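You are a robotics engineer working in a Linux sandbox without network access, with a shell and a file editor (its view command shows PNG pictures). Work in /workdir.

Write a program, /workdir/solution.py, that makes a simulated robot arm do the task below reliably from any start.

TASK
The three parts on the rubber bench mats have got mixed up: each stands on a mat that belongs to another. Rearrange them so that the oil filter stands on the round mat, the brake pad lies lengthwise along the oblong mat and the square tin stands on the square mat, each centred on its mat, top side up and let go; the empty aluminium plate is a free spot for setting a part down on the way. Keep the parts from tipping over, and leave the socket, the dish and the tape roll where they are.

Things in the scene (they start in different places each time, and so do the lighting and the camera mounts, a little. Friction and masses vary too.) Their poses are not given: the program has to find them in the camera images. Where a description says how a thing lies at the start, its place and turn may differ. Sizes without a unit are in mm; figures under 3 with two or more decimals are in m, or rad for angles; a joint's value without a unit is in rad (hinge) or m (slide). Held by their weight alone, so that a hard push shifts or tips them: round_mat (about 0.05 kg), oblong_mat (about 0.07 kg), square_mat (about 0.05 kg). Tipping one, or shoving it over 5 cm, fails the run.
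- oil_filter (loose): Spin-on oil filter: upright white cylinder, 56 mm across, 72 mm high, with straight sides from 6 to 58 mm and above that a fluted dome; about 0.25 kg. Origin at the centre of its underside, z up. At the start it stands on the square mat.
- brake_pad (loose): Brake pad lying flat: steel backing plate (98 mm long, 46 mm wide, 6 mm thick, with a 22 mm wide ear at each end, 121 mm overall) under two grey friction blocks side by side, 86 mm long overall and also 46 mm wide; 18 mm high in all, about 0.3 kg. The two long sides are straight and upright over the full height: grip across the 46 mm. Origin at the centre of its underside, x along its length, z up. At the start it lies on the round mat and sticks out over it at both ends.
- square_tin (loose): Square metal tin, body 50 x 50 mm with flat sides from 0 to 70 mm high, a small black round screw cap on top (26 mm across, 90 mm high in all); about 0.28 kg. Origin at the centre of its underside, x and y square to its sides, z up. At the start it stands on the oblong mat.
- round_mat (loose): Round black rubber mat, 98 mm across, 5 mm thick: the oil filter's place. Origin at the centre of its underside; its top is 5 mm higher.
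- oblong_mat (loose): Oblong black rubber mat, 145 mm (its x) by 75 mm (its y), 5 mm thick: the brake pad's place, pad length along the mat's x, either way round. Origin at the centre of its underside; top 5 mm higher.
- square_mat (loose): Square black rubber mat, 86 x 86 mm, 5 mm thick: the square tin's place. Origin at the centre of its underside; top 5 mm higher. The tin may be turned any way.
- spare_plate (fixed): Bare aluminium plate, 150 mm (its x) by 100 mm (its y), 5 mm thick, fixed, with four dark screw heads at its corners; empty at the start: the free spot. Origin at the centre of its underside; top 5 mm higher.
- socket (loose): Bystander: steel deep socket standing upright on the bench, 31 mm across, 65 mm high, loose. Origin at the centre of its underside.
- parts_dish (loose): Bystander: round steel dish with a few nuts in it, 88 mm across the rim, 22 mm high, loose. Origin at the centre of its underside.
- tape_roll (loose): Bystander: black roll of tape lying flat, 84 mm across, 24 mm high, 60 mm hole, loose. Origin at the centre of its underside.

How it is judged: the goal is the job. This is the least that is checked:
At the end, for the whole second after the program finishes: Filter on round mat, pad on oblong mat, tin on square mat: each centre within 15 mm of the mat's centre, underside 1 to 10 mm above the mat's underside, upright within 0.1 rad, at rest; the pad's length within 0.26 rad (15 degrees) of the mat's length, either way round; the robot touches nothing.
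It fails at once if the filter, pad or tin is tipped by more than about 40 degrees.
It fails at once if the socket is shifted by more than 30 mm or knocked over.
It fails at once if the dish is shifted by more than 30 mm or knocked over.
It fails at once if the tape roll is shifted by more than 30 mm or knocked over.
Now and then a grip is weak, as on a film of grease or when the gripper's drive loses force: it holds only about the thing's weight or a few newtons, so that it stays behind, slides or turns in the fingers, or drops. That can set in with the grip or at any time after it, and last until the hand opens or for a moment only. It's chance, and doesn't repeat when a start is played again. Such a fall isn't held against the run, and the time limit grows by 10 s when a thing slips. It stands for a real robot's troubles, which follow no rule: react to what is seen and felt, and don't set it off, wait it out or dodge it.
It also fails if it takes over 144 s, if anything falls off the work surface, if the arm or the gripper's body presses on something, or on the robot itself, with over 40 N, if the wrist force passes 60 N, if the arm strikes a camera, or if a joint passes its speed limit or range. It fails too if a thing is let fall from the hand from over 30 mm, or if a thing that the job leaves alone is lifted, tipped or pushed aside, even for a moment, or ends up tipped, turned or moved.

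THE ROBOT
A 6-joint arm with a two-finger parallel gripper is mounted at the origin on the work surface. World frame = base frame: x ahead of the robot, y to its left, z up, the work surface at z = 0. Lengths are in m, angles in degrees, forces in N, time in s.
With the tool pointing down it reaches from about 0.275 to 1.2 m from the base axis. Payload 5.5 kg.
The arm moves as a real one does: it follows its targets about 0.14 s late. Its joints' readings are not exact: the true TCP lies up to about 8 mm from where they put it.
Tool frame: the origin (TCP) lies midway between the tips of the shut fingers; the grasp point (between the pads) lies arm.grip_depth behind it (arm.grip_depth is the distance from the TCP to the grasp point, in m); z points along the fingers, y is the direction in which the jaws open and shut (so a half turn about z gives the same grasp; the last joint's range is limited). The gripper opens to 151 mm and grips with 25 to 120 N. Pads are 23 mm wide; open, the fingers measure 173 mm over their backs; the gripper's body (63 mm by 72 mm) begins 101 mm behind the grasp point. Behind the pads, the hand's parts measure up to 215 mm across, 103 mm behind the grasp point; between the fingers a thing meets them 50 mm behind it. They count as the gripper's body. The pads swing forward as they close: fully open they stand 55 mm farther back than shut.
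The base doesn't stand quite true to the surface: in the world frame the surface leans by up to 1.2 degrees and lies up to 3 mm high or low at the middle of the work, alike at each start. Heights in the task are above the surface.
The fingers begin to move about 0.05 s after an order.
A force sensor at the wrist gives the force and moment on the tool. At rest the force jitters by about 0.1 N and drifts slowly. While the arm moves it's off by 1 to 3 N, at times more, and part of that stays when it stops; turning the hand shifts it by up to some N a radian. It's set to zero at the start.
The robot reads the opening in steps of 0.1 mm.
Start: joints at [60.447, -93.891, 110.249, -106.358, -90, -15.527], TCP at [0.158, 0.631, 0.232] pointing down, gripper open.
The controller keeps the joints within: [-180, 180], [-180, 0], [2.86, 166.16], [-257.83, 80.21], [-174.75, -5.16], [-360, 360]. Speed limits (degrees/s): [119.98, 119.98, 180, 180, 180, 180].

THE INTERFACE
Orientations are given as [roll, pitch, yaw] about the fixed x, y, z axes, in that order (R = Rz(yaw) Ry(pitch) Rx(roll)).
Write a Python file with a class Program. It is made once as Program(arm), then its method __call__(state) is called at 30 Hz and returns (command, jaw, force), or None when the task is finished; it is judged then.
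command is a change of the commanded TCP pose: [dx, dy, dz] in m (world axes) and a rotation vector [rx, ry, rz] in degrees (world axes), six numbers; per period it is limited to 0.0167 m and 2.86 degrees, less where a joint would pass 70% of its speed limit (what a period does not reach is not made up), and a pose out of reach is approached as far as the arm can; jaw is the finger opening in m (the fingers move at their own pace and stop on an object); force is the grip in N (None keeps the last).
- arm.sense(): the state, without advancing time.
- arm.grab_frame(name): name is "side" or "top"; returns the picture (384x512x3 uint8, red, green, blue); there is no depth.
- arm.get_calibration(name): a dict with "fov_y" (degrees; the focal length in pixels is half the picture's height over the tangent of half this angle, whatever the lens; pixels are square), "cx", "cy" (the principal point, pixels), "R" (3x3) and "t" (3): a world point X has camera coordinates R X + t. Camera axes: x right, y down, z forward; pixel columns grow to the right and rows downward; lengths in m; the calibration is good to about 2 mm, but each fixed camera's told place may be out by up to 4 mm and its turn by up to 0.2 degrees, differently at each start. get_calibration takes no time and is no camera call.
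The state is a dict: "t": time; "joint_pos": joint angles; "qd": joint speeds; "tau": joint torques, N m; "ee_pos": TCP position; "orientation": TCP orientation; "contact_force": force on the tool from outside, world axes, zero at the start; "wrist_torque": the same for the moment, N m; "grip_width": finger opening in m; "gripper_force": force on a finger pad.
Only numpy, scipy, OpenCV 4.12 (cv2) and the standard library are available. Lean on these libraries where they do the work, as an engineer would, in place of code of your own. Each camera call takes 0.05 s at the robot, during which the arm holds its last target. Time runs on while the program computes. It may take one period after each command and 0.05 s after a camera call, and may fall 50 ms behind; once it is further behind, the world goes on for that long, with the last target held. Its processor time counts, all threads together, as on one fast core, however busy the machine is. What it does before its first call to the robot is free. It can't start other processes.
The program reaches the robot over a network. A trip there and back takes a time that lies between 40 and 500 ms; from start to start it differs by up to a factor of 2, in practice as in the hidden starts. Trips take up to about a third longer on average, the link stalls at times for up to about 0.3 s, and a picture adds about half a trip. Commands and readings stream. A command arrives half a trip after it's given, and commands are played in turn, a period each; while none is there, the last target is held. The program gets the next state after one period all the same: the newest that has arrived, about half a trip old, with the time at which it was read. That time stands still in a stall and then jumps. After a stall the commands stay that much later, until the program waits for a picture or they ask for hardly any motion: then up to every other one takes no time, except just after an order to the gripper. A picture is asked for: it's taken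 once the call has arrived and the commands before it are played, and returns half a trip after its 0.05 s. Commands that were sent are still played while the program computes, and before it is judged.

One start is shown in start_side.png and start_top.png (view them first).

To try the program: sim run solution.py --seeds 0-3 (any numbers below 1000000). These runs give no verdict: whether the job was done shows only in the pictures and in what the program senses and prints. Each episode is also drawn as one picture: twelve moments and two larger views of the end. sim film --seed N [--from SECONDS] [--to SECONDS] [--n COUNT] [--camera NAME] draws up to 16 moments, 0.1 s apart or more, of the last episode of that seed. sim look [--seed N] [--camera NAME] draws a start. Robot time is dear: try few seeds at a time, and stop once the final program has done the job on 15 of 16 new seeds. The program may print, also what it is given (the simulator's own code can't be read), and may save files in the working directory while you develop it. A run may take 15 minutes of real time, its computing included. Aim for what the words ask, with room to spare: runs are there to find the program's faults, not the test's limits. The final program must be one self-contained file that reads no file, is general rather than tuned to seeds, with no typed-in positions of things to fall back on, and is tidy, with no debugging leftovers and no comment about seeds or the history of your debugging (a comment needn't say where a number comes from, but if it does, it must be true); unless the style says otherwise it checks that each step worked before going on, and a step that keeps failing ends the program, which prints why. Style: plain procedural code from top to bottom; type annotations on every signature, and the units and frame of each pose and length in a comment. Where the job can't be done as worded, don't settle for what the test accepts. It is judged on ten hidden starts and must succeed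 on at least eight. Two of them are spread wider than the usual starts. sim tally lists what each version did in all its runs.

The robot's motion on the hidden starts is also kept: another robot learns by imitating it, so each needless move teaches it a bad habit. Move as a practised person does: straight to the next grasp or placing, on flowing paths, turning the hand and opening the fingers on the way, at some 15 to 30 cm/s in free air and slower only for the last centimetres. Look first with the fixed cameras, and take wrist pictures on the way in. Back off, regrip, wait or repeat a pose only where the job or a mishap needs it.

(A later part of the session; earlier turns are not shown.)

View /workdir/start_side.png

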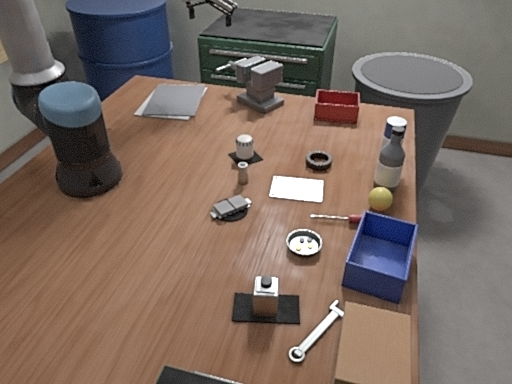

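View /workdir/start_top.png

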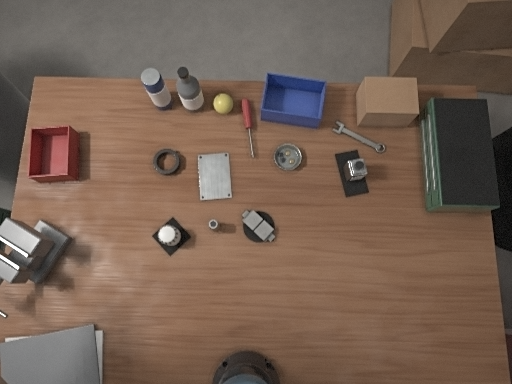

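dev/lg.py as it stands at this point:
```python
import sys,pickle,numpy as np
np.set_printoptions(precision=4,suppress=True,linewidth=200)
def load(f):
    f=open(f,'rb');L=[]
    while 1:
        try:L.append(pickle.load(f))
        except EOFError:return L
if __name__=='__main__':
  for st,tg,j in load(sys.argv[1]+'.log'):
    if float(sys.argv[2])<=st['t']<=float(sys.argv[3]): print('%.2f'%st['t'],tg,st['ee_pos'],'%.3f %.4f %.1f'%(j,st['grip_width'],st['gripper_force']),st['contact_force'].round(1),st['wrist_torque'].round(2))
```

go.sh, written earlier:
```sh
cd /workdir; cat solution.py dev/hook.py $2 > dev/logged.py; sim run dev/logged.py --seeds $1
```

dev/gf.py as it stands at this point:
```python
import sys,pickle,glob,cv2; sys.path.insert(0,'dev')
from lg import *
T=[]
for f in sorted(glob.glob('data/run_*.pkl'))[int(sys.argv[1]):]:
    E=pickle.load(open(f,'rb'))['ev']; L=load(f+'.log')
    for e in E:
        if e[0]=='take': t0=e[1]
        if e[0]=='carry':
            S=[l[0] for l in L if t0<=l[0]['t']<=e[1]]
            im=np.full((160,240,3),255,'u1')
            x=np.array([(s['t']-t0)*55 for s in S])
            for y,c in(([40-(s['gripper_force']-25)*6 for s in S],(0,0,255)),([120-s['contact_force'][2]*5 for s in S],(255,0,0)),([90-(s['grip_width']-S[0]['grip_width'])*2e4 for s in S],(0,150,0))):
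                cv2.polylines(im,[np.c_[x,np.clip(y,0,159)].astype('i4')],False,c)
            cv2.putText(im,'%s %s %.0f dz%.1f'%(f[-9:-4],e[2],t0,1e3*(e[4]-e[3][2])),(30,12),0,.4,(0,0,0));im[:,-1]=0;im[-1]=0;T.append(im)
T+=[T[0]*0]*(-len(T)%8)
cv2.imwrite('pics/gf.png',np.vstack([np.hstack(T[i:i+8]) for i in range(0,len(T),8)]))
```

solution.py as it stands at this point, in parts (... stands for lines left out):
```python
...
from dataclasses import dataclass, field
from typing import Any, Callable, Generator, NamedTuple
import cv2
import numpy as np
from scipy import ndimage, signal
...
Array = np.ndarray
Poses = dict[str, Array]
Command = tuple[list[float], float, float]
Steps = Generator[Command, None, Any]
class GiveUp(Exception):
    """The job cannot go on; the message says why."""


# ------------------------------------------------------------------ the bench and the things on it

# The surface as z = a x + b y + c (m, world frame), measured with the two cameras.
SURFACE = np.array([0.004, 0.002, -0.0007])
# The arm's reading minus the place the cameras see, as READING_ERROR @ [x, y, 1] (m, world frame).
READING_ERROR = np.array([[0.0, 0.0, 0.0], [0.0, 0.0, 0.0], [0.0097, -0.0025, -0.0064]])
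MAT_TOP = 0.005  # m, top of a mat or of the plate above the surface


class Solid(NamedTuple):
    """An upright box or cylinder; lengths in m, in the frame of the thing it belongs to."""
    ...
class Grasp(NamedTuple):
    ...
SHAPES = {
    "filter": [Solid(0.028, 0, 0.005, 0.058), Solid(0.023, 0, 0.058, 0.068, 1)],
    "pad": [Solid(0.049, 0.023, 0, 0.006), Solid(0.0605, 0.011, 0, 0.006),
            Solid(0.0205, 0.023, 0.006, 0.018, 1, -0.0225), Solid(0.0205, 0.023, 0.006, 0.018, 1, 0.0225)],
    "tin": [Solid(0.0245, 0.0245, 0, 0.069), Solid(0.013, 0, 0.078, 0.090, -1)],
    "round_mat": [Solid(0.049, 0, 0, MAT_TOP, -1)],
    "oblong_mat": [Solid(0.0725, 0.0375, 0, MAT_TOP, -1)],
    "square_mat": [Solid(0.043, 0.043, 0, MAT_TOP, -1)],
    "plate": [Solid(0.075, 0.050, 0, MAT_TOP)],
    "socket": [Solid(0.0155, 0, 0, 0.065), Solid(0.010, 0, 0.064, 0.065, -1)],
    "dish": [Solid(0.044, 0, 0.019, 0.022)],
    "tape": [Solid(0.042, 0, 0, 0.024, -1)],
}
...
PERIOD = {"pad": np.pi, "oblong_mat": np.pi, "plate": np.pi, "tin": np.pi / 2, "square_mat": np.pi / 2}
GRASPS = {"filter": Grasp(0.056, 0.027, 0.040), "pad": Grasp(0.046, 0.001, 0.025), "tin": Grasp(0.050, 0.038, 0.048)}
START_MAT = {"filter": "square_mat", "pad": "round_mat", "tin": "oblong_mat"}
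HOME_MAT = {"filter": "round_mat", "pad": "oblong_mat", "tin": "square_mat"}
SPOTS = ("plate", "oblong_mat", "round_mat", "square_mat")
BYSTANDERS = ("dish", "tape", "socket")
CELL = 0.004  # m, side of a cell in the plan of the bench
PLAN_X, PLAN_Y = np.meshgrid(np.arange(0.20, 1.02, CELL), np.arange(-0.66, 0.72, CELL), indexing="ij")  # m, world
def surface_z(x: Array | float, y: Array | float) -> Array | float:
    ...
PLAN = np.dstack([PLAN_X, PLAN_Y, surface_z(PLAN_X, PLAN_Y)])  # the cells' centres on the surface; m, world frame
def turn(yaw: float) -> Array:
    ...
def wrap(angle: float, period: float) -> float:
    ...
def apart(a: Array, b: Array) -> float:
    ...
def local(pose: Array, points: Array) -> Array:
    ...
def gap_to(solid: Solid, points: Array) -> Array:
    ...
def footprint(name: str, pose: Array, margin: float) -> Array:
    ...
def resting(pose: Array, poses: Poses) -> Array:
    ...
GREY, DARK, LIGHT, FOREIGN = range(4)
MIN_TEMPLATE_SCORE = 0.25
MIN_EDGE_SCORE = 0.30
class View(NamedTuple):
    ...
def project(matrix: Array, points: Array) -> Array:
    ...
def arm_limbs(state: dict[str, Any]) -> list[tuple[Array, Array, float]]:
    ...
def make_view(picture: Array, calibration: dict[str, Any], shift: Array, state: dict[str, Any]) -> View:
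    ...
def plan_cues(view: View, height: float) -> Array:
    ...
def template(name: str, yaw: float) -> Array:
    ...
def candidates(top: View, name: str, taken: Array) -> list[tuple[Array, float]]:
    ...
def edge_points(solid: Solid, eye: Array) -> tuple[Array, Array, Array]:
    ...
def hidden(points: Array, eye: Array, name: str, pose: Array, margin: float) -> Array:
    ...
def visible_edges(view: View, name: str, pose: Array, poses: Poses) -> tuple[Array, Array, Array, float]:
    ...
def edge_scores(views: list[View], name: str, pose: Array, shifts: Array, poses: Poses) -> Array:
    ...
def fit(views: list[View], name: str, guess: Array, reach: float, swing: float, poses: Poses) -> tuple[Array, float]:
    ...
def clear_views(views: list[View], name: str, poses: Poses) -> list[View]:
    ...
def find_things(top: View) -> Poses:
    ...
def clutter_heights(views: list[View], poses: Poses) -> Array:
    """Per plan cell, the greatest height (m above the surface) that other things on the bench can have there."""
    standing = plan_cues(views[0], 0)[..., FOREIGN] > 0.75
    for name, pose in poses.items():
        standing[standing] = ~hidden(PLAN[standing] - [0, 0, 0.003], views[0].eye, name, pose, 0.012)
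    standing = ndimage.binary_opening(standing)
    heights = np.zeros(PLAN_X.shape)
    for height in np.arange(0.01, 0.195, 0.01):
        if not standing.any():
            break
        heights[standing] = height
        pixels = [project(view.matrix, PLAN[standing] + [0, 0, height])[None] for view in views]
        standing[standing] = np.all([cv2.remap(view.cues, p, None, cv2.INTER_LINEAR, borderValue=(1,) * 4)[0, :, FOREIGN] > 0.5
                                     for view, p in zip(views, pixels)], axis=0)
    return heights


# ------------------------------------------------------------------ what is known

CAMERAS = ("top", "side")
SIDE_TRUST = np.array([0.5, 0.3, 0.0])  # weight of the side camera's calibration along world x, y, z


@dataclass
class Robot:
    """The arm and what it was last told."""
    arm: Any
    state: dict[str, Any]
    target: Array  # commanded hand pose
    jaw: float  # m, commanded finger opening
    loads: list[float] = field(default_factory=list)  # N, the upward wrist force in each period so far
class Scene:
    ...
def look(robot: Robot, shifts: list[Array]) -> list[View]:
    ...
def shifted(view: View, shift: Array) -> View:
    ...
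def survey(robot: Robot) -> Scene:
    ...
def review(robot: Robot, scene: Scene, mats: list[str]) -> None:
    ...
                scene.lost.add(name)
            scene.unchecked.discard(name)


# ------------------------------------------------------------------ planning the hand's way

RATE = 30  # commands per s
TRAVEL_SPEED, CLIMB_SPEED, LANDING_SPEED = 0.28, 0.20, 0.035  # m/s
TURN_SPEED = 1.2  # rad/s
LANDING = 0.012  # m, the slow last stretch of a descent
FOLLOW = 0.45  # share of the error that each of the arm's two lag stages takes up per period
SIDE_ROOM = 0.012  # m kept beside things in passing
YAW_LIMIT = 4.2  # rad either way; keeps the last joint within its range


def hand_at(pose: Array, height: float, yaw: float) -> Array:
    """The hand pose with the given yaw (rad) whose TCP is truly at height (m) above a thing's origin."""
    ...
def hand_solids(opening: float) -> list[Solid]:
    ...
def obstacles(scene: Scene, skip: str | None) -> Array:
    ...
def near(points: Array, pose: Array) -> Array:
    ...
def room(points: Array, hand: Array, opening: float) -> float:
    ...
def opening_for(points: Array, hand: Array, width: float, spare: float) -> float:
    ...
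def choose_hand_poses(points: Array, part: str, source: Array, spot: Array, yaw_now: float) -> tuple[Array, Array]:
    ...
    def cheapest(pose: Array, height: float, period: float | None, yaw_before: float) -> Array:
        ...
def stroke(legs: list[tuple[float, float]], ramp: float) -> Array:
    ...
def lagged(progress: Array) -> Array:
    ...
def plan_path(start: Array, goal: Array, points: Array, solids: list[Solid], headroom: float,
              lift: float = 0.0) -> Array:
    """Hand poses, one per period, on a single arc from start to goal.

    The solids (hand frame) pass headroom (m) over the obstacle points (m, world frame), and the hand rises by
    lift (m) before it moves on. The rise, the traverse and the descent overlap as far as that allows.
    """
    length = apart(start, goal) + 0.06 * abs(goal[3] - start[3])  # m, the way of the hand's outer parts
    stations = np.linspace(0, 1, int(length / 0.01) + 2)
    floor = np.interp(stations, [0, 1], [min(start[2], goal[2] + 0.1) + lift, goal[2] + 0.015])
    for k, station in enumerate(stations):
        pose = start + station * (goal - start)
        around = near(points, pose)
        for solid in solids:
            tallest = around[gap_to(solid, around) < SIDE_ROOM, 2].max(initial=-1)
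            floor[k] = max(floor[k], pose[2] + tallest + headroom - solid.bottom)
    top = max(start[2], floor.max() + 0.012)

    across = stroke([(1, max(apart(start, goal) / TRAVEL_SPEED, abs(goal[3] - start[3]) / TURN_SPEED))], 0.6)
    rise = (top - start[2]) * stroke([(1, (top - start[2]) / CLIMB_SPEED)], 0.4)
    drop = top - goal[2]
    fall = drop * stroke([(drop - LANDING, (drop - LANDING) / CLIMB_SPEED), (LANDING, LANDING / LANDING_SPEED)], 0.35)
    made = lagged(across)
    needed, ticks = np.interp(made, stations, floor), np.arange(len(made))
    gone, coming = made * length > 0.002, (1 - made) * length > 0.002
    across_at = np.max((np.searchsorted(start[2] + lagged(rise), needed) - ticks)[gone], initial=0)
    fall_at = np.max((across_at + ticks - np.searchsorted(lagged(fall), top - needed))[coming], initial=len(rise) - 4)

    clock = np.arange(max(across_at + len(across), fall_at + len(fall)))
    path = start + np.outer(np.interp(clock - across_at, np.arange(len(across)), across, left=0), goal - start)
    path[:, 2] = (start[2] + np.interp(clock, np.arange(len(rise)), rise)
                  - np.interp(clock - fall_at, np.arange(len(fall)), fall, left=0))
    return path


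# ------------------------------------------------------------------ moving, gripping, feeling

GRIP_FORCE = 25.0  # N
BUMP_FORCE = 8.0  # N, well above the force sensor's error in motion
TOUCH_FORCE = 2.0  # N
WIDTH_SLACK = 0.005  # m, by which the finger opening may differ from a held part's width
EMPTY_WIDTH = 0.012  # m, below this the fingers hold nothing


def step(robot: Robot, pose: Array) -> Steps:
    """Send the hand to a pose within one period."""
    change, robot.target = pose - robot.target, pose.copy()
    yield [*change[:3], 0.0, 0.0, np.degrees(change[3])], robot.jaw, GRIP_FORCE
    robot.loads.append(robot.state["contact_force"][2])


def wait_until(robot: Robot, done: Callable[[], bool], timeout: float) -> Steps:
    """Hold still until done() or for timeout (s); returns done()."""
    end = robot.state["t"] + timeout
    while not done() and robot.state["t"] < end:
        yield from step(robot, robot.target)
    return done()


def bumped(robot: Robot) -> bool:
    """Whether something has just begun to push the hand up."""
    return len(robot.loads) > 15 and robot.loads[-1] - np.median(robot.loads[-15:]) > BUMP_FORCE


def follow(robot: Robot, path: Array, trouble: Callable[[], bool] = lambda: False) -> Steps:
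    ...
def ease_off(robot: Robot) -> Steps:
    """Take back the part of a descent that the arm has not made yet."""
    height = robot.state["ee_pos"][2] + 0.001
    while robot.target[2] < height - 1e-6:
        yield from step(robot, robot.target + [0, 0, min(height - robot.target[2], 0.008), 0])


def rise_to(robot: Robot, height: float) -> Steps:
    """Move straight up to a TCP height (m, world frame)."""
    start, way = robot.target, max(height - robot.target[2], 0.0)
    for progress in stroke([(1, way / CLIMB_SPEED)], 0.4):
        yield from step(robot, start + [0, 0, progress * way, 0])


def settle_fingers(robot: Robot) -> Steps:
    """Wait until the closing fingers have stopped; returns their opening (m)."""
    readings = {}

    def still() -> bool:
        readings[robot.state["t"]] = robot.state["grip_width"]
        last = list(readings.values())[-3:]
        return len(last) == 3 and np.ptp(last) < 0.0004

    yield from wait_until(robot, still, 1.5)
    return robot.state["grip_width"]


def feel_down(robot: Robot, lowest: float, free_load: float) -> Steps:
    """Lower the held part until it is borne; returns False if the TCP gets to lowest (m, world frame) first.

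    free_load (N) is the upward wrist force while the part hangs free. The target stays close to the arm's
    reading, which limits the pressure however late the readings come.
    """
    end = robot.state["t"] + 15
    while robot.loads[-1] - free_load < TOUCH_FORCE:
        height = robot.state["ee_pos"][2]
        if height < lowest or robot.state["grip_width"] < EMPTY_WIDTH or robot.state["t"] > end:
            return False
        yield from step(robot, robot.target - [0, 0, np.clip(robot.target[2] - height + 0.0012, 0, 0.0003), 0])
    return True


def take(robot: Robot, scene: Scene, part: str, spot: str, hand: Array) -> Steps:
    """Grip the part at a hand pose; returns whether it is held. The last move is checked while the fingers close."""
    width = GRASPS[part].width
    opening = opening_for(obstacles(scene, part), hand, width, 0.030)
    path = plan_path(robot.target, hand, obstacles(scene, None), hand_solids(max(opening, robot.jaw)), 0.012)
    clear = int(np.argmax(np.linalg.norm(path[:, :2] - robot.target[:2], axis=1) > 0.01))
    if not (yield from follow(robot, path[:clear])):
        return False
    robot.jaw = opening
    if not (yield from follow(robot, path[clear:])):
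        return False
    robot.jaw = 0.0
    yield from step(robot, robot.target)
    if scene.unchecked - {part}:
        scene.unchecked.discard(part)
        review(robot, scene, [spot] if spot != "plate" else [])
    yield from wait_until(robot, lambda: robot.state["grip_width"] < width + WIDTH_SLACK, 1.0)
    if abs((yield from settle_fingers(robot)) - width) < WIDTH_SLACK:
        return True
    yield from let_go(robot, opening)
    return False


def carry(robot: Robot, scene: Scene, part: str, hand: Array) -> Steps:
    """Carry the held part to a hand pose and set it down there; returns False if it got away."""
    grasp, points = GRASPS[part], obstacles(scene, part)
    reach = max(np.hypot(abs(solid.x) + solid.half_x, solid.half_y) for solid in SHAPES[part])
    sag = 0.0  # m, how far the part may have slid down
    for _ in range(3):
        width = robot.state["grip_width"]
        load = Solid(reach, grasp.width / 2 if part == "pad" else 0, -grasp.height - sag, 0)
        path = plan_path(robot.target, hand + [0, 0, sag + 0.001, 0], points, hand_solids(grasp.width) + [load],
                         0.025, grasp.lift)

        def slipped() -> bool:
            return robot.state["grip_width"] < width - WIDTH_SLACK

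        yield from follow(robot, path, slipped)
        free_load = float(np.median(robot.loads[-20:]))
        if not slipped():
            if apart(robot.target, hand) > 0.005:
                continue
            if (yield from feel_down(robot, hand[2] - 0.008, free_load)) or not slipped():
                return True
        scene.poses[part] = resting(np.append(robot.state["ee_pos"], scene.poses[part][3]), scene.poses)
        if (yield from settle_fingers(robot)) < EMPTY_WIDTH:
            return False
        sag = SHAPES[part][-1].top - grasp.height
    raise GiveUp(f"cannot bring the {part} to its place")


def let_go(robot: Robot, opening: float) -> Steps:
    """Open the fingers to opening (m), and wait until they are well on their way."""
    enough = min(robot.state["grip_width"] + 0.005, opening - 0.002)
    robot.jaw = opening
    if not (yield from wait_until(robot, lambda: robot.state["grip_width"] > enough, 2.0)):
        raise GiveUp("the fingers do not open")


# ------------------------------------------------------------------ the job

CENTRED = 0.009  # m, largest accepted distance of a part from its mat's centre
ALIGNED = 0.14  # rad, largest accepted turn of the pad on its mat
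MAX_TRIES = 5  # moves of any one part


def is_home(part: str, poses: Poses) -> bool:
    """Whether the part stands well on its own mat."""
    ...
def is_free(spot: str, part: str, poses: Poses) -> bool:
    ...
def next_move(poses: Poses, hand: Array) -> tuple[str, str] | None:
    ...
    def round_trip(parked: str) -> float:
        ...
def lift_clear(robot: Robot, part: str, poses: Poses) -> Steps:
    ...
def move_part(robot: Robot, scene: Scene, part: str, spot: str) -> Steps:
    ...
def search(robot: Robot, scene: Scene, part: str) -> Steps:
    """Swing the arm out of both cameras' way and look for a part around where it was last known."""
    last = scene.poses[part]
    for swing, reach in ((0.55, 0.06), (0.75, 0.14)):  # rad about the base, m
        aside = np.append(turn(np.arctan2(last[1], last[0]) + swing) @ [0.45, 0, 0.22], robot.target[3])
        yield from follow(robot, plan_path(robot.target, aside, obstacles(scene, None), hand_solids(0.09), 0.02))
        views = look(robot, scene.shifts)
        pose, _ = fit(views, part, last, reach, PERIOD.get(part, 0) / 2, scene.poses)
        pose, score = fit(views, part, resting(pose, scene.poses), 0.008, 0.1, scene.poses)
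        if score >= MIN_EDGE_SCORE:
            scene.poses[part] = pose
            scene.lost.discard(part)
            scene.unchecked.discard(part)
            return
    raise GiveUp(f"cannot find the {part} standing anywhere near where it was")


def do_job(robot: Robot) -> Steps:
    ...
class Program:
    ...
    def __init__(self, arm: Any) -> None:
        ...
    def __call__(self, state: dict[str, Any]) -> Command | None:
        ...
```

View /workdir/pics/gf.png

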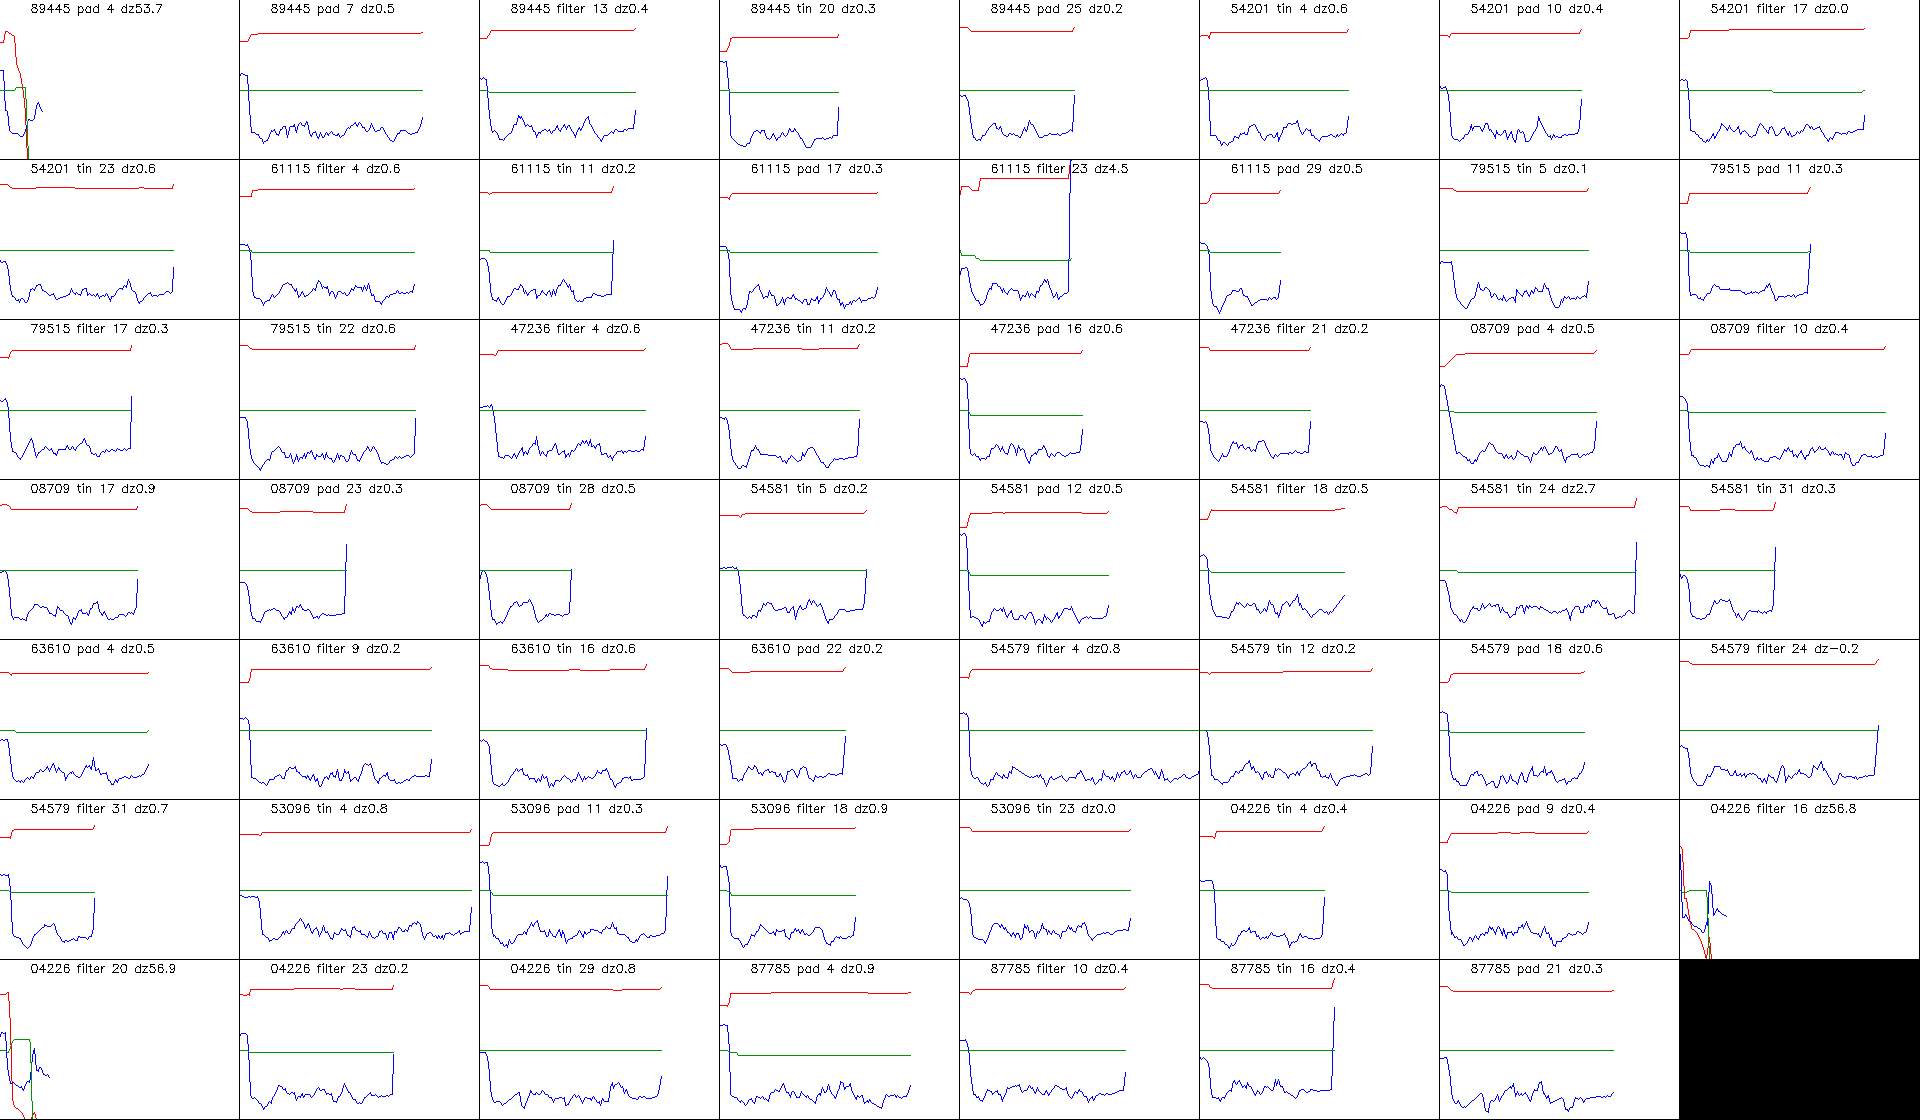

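```bash
cd /workdir; python3 - <<'E'
s=open('solution.py').read()
def rep(a,b):
    global s
    assert a in s,a
    s=s.replace(a,b)
def block(a,b,new):
    global s
    i=s.index(a);j=s.index(b,i);s=s[:i]+new+s[j:]
block("# The arm's reading minus","MAT_TOP =","""# The arm's reading minus the TCP's place as the cameras see it, as READING_ERROR @ [x, y, 1] (m, world frame);
# measured by touching the bench and by looking at parts that were set down.
READING_ERROR = np.array([[0.0045, -0.0107, -0.0027], [0.0053, -0.0061, 0.0011], [0.0095, -0.0030, -0.0063]])
""")
rep("TRAVEL_SPEED, CLIMB_SPEED, LANDING_SPEED = 0.28, 0.20, 0.035  # m/s","TRAVEL_SPEED, CLIMB_SPEED = 0.28, 0.20  # m/s")
rep("LANDING = 0.012  # m, the slow last stretch of a descent\n","""EMPTY_LANDING = [(0.012, 0.04)]  # the slow end of a descent: (length in m, speed in m/s) for each stretch
LADEN_LANDING = [(0.009, 0.045), (0.004, 0.014)]
""")
rep("""              lift: float = 0.0) -> Array:""","""              lift: float, landing: list[tuple[float, float]]) -> Array:""")
rep("""    fall = drop * stroke([(drop - LANDING, (drop - LANDING) / CLIMB_SPEED), (LANDING, LANDING / LANDING_SPEED)], 0.35)
""","""    legs = [(drop - sum(way for way, _ in landing), CLIMB_SPEED)] + landing
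    fall = drop * stroke([(way, way / speed) for way, speed in legs], 0.35)
""")
rep("hand_solids(max(opening, robot.jaw)), 0.012)","hand_solids(max(opening, robot.jaw)),\n                     0.012, 0.0, EMPTY_LANDING)")
rep("""        yield from follow(robot, plan_path(robot.target, aside, obstacles(scene, None), hand_solids(0.09), 0.02))
""","""        path = plan_path(robot.target, aside, obstacles(scene, None), hand_solids(0.09), 0.02, 0.0, [])
        yield from follow(robot, path)
""")
rep("EMPTY_WIDTH = 0.012","SLIDE_JOLT = 0.3  # N; the pad force holds steadier than this unless the part slides\nMAX_SLIDE = 0.028  # m, how far a part can slide down without a change in the finger opening\nEMPTY_WIDTH = 0.012")
rep("    loads: list[float] = field(default_factory=list)  # N, the upward wrist force in each period so far","    history: list[dict[str, Any]] = field(default_factory=list)  # the distinct states so far")
block("def step(","def wait_until",'''def step(robot: Robot, pose: Array) -> Steps:
    """Send the hand toward a pose, as far as one period allows."""
    change = pose - robot.target
    change *= min(1.0, 0.016 / (np.linalg.norm(change[:3]) + 1e-12))
    robot.target = robot.target + change
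    yield [*change[:3], 0.0, 0.0, np.degrees(change[3])], robot.jaw, GRIP_FORCE
    if not robot.history or robot.state["t"] > robot.history[-1]["t"]:
        robot.history.append(robot.state)


''')
block("def bumped(","def rise_to",'''def usual_load(robot: Robot) -> float:
    """The upward wrist force (N) over the last half second."""
    return float(np.median([state["contact_force"][2] for state in robot.history[-15:]]))


def bumped(robot: Robot) -> bool:
    """Whether something has just begun to push against the descending hand."""
    descending = robot.target[2] < robot.state["ee_pos"][2] - 0.001
    return descending and robot.state["contact_force"][2] - usual_load(robot) > BUMP_FORCE


def recoil(robot: Robot) -> Steps:
    """Pull up sharply to cancel the part of a descent that the arm has yet to make; ends just above the bump."""
    above = np.append(robot.state["ee_pos"] + [0, 0, 0.003], robot.target[3])
    for extra in (0.012, 0.012, 0.006, 0.003) + (0.0,) * 12:  # m
        yield from step(robot, above + [0, 0, extra, 0])


def follow(robot: Robot, path: Array) -> Steps:
    """Move the empty hand through the poses of path; returns False if a bump cut it short."""
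    for pose in path:
        yield from step(robot, pose)
        if bumped(robot):
            yield from recoil(robot)
            return False
    return True


def haul(robot: Robot, path: Array, width: float) -> Steps:
    """Move a part held at a finger opening of width (m) through the hand poses of path.

    A jolt in the pad force means that the part may hang lower, so the rest of the path is raised by as much as it
    can have slid. Stops early on a bump or when the fingers close further.
    """
    slide = raised = 0.0  # m
    for pose in path:
        raised = min(slide, raised + 0.001)
        height = max(pose[2] + raised, path[-1, 2] + slide) if slide else pose[2]
        yield from step(robot, np.array([pose[0], pose[1], height, pose[3]]))
        if robot.state["grip_width"] < width - WIDTH_SLACK:
            return
        if bumped(robot):
            yield from recoil(robot)
            return
        aloft = [state for state in robot.history[-5:]
                 if state["ee_pos"][2] > path[0, 2] + 0.001 or apart(state["ee_pos"], path[0]) > 0.003]
        if aloft and np.ptp([state["gripper_force"] for state in aloft]) > SLIDE_JOLT:
            ground = min(path[0], path[-1], key=lambda end: apart(end, robot.state["ee_pos"]))[2]
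            slide = max(slide, min(robot.state["ee_pos"][2] - ground, MAX_SLIDE))


''')
block("def settle_fingers","def take(",'''def settle_fingers(robot: Robot) -> Steps:
    """Wait until the closing fingers have stopped; returns their opening (m)."""
    yield from step(robot, robot.target)
    yield from wait_until(robot, lambda: np.ptp([state["grip_width"] for state in robot.history[-3:]]) < 0.0004, 1.5)
    return robot.state["grip_width"]


def feel_down(robot: Robot, lowest: float) -> Steps:
    """Lower the held part until it is borne, it is gone or the TCP is at lowest (m, world frame).

    The target stays close to the arm's reading, which limits the pressure however late the readings come.
    """
    end = robot.state["t"] + 15
    while robot.state["contact_force"][2] - usual_load(robot) < TOUCH_FORCE:
        height = robot.state["ee_pos"][2]
        if height < lowest or robot.state["grip_width"] < EMPTY_WIDTH:
            return
        if robot.state["t"] > end:
            raise GiveUp("the part does not come down")
        yield from step(robot, robot.target - [0, 0, np.clip(robot.target[2] - height + 0.0012, 0, 0.0003), 0])


''')
block("def carry(","def let_go",'''def carry(robot: Robot, scene: Scene, part: str, hand: Array) -> Steps:
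    """Carry the held part to a hand pose and set it down there; returns False if it got away."""
    grasp, points = GRASPS[part], obstacles(scene, part)
    reach = max(np.hypot(abs(solid.x) + solid.half_x, solid.half_y) for solid in SHAPES[part])
    sag = 0.0  # m, how much lower than planned the part may hang
    for _ in range(4):
        width = robot.state["grip_width"]
        load = Solid(reach, grasp.width / 2 if part == "pad" else 0, -grasp.height - sag, 0)
        path = plan_path(robot.target, hand + [0, 0, sag + 0.001, 0], points, hand_solids(grasp.width) + [load],
                         0.025, grasp.lift, LADEN_LANDING)
        yield from haul(robot, path, width)
        if robot.state["grip_width"] > width - WIDTH_SLACK and apart(robot.target, hand) < 0.004:
            yield from feel_down(robot, hand[2] - 0.008)
            if robot.state["grip_width"] > EMPTY_WIDTH:
                return True
        scene.poses[part] = resting(np.append(robot.state["ee_pos"], scene.poses[part][3]), scene.poses)
        if (yield from settle_fingers(robot)) < EMPTY_WIDTH:
            return False
        sag = SHAPES[part][-1].top - grasp.height
    raise GiveUp(f"cannot bring the {part} to its place")


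''')
rep("CENTRED = 0.009","CENTRED = 0.010")
open('solution.py','w').write(s)
E
cat > dev/falsepos.py <<'E'
import sys,pickle,glob; sys.path.insert(0,'dev')
from lg import *
o=[]
for f in sorted(glob.glob('data/run_*.pkl')):
    E=pickle.load(open(f,'rb'))['ev']; L=load(f+'.log')
    for e in E:
        if e[0]=='take': t0=e[1];z0=e[4]
        if e[0]=='carry' and e[5]:
            S=[l[0] for l in L if t0<=l[0]['t']<=e[1]-.2]
            S=[s for s in S if s['ee_pos'][2]>z0[2]+.001 or np.linalg.norm(s['ee_pos'][:2]-z0[:2])>.003]
            g=[s['gripper_force'] for s in S]; p=[np.ptp(g[i:i+5]) for i in range(len(g))]
            k=np.argmax(p); o.append((round(max(p),2),round(1e3*(S[k]['ee_pos'][2]-z0[2]),1),round(1e3*(e[4]-e[3][2]),1)))
print(len(o),[tuple(map(float,x)) for x in sorted(o)[-14:]])
E
python3 dev/falsepos.py
cat > dev/strand.py <<'E'
_c2=carry; _done=set(); _rng=np.random.default_rng()
def carry(robot,scene,part,hand):
    if part in _done: return (yield from _c2(robot,scene,part,hand))
    _done.add(part); pts=obstacles(scene,part)
    for _ in range(500):
        p=np.array([_rng.uniform(.4,.68),_rng.uniform(-.35,.35),0,0]); p[2]=surface_z(*p[:2])
        m=footprint(part,p+[0,0,0,robot.target[3]],.008)
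        h=hand_at(p,GRASPS[part].height,robot.target[3])
        if not any((m&footprint(n,scene.poses[n],0)).any() for n in SPOTS) and room(pts,h,.09)>.035: break
    r=yield from _c2(robot,scene,part,h)
    yield from let_go(robot,.08)
    _L['ev'][-1]=('strand',robot.state['t'],part,p+[0,0,0,scene.poses[part][3]]); print('  stranded',p,scene.poses[part][3])
    scene.poses[part]=p+np.r_[_rng.uniform(-.03,.03,2),0,_rng.uniform(-1,1)]
    return False
E
mv data/run_* data/old/; sh dev/go.sh 14-16 dev/strand.py | cut -c1-190
```

```text
52 [(0.04, 1.1, 0.4), (0.04, 1.2, 0.7), (0.04, 1.2, 0.9), (0.04, 1.4, 0.2), (0.04, 1.4, 0.3), (0.04, 27.3, 0.1), (0.04, 95.8, 0.4), (0.04, 102.0, 0.3), (0.04, 102.9, 0.2), (0.05, 31.3, 0.6), (0.05, 53.3, 0.4), (0.07, 49.1, 0.3), (0.96, 1.3, 2.7), (1.96, 1.2, 4.5)]
seed 14: ran (53.57 s, 2.61 s of it while the program computed)
  peaks (forces smoothed over 0.04 s; joint_speed as a share of its limit): {'wrist_N': 27.5, 'joint_speed': 0.54}
  printed:
    /workdir/data/run_1799224638314840872.pkl
    take 4.75 filter plate [0.6127 0.2126 0.0331 1.326 ] True 0.0551 [-2.5 -0.1  6.2]
    carry 9.09 [0.5412 0.2637 0.0271 1.326 ] True dz 3.3 0.0545
      stranded [0.5442 0.2613 0.002  0.    ] 0.7853981633974483
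    the filter slipped out of the fingers
      search filter [0.5191 0.2539 0.002  0.0053] [0.5448 0.2595 0.002  0.0053] ('TS', 0.66) 11.9583
    take 15.74 tin square_mat [ 0.4625 -0.086   0.0423  1.2776] True 0.0493 [-1.8  0.6  3.4]
    carry 18.07 [ 0.5821 -0.0578  0.0389  1.2776] True dz 0.1 0.0493
      stranded [ 0.5815 -0.0624  0.0015  0.    ] -0.2932006122008506
    the tin slipped out of the fingers
      search tin [ 0.5699 -0.0775  0.0015  0.8124] [ 0.5832 -0.0611  0.0015  1.2824] ('TS', 0.59) 20.9417
    take 24.42 pad oblong_mat [0.6513 0.0247 0.0078 2.3212] True 0.0449 [-3.2 -0.3  7. ]
    carry 27.52 [ 0.4017  0.2131 -0.0007  2.3212] True dz 0.3 0.0448
      stranded [0.4049 0.2112 0.0013 0.    ] 2.3211944901923447
    the pad slipped out of the fingers
      search pad [ 0.3783  0.2211  0.0013 -0.5063] [ 0.4039  0.2124  0.0013 -0.8263] ('TS', 0.56) 30.0833
    take 34.12 pad oblong_mat [ 0.4007  0.2144 -0.0008  2.3153] True 0.0449 [-0.7  0.5  4.8]
    carry 34.92 [ 0.4665 -0.0861  0.0054  3.4884] False dz 60.5 0.0
    the pad slipped out of the fingers
      review 35.32 cpu 0.04 {'pad': ([0.0, -4.0, -1.1], ('S', 0.53))} 
    take 37.47 pad oblong_mat [ 0.4007  0.2104 -0.0008  2.2953] True 0.0449 [-0.7 -0.1  5.3]
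    carry 40.43 [ 0.4665 -0.0861  0.0054  3.4884] True dz 0.5 0.0448
      review 42.57 cpu 0.05 {'pad': ([-3.7, -0.7, 1.1], ('S', 0.63)), 'square_mat': ([-1.0, 0.7, -0.9], ('T', 0.66))} 
    take 42.99 tin square_mat [ 0.5838 -0.0565  0.0389  2.8532] True 0.0493 [0.2 0.2 2.6]
    carry 45.69 [0.6096 0.2146 0.0441 2.8532] True dz 0.2 0.0493
      review 47.73 cpu 0.03 {'tin': ([-2.3, -3.7, 0.0], ('S', 0.45)), 'round_mat': ([-0.7, 0.0, 0.0], ('TS', 0.68))} 
    take 48.15 filter round_mat [0.5418 0.2619 0.0271 2.8532] True 0.0547 [-0.2 -0.1  4.1]
    carry 50.85 [0.6475 0.0255 0.0337 2.8532] True dz 0.4 0.0547
      review 51.92 cpu 0.02 {'filter': ([-0.7, 7.1, 0.0], ('S', 0.66))} 
    done; seen off centre by: filter 7 mm, pad 4 mm, tin 4 mm
seed 15: ran (58.15 s, 2.61 s of it while the program computed)
  peaks (forces smoothed over 0.04 s; joint_speed as a share of its limit): {'wrist_N': 58.41, 'joint_speed': 0.49}
  printed:
    /workdir/data/run_1799224638392712608.pkl
    take 3.83 tin plate [0.4342 0.4147 0.0415 1.789 ] True 0.0496 [-5.6 -2.2  9.5]
    carry 6.17 [0.5525 0.2393 0.0383 1.789 ] True dz 0.3 0.0496
      stranded [0.5553 0.2367 0.002  0.    ] 3.3597932657906435
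    the tin slipped out of the fingers
      search tin [ 0.5476  0.2628  0.002  -0.5336] [0.5576 0.2359 0.002  0.1664] ('TS', 0.5) 9.1333
    take 13.26 pad oblong_mat [0.5962 0.0354 0.007  3.3034] True 0.0452 [-6.3  2.4 11.6]
    carry 16.08 [ 0.4433 -0.3008  0.0003  3.3034] True dz 0.6 0.0449
      stranded [ 0.4408 -0.3061  0.0005  0.    ] 0.1617993877991494
    the pad slipped out of the fingers
      search pad [ 0.4601 -0.3077  0.0005 -0.8678] [ 0.4397 -0.3046  0.0004  0.1122] ('TS', 0.4) 18.6917
    take 22.32 filter round_mat [0.4551 0.0862 0.0311 2.7798] True 0.0551 [-9.5 -4.6 14.3]
    carry 25.75 [0.6792 0.0733 0.0291 2.7798] True dz 12.4 0.0549
      stranded [0.6796 0.069  0.0022 0.    ] 0.5235987755982988
    the filter slipped out of the fingers
      search filter [0.6636 0.0607 0.0022 0.7396] [0.6386 0.1179 0.0021 0.7396] ('TS', 0.49) 28.7083
    take 31.41 tin square_mat [0.5549 0.2385 0.0383 3.308 ] True 0.0493 [-1.1 -0.   4.6]
    carry 33.64 [0.4575 0.0833 0.0421 3.308 ] True dz 0.3 0.0493
      review 36.01 cpu 0.05 {'tin': ([0.4, -3.0, -2.0], ('S', 0.51)), 'round_mat': ([0.0, 0.3, 0.0], ('S', 0.72))} 
    take 37.22 filter round_mat [0.6375 0.1217 0.0285 3.308 ] False 0.0828 [-1.3 -0.5  0.3]
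    could not grip the filter
      review 38.08 cpu 0.02 {'filter': ([-0.4, -11.1, 0.0], ('S', 0.47))} 
    take 40.16 filter round_mat [0.6372 0.1107 0.0285 3.308 ] False 0.086 [-0.8 -0.8  0.7]
    could not grip the filter
      review 40.96 cpu 0.02 {'filter': ([0.0, 0.0, 0.0], ('S', 0.47))} {'filter'}
      search filter [0.6382 0.1068 0.0021 0.7396] [0.644  0.1036 0.0021 0.7396] ('TS', 0.45) 43.1917
    take 47.20 filter round_mat [0.6431 0.1075 0.0286 3.308 ] False 0.0812 [-1.3 -0.8 -0.2]
    could not grip the filter
      review 48.07 cpu 0.03 {'filter': ([0.0, 0.0, 0.0], ('S', 0.47))} {'filter'}
      search filter [0.644  0.1036 0.0021 0.7396] [0.6418 0.0907 0.002  0.7396] ('TS', 0.46) 50.2917
    take 53.48 filter round_mat [0.641  0.0947 0.0286 3.308 ] False 0.086 [-1.1 -0.8  0.3]
    could not grip the filter
      review 54.32 cpu 0.02 {'filter': ([0.0, 0.0, 0.0], ('S', 0.46))} {'filter'}
      search filter [0.6418 0.0907 0.002  0.7396] [0.6505 0.0943 0.0021 0.7396] ('TS', 0.44) 56.5417
    stopped: the filter is not on its mat after 5 tries
seed 16: ran (54.68 s, 4.25 s of it while the program computed)
  peaks (forces smoothed over 0.04 s; joint_speed as a share of its limit): {'wrist_N': 51.07, 'joint_speed': 0.37}
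  printed:
    /workdir/data/run_1799224638314707592.pkl
    take 5.08 pad plate [ 0.4756 -0.0412  0.0055  2.553 ] True 0.045 [-2.8  5.6 14.5]
    carry 7.54 [ 0.469  -0.3078  0.0006  2.553 ] True dz 0.8 0.0448
      stranded [ 0.4663 -0.3133  0.0005  0.    ] 2.552993877991494
    the pad slipped out of the fingers
      search pad [ 0.4876 -0.295   0.0005  0.6029] [ 0.4633 -0.316   0.0005 -0.5971] ('TS', 0.52) 10.2333
    take 14.76 filter round_mat [0.5599 0.3413 0.0323 2.553 ] True 0.0551 [-0.8  3.  10.8]
    carry 17.59 [0.4243 0.3158 0.0255 2.553 ] True dz 1.1 0.0549
      stranded [0.4284 0.3143 0.0016 0.    ] 0.2617993877991494
    the filter slipped out of the fingers
      search filter [ 0.4533  0.2955  0.0016 -0.827 ] [ 0.4254  0.3115  0.0016 -0.827 ] ('TS', 0.63) 20.225
    take 22.93 filter round_mat [0.4213 0.313  0.0254 2.553 ] True 0.0551 [-1.1  0.3  7.6]
    carry 25.66 [ 0.4752 -0.0402  0.0315  2.553 ] True dz 0.6 0.0549
      review 28.39 cpu 0.03 {'filter': ([-0.7, -4.7, 0.0], ('T', 0.77)), 'square_mat': ([1.0, -0.7, 0.0], ('T', 0.72))} 
    take 28.77 tin square_mat [ 0.6266 -0.2966  0.0447  2.2544] True 0.0493 [1.8 0.8 3.3]
    carry 32.51 [ 0.4337 -0.2495  0.0371  2.2544] True dz 11.4 0.0493
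      stranded [ 0.4318 -0.2544  0.0005  0.    ] 0.6835987755982988
    the tin slipped out of the fingers
      search tin [ 0.4395 -0.2665  0.0005 -0.845 ] [ 0.3952 -0.2133  0.0005 -0.845 ] ('TS', 0.35) 36.775
    take 41.38 tin square_mat [ 0.3965 -0.2088  0.0365  2.2966] True 0.0489 [-0.6  1.7  7.2]
    carry 45.22 [0.5611 0.3415 0.0433 2.2966] True dz 0.6 0.0488
      review 49.21 cpu 0.07 {'tin': ([0.3, -9.7, -6.9], ('TS', 0.31)), 'oblong_mat': ([0.0, 0.0, -0.9], ('TS', 0.72))} 
    take 49.67 pad oblong_mat [ 0.4661 -0.3105  0.0006  2.5445] True 0.0449 [-0.3  1.5  5.7]
    carry 52.02 [ 0.6253 -0.2969  0.0077  3.7052] True dz 0.8 0.0449
      review 53.03 cpu 0.04 {'pad': ([5.3, 1.6, -0.9], ('S', 0.55))} 
    done; seen off centre by: filter 5 mm, pad 6 mm, tin 10 mm
seed 14 drawn, picture: /workdir/pics/film_45_14.png
seed 15 drawn, picture: /workdir/pics/film_45_15.png
seed 16 drawn, picture: /workdir/pics/film_45_16.png
3 run
```

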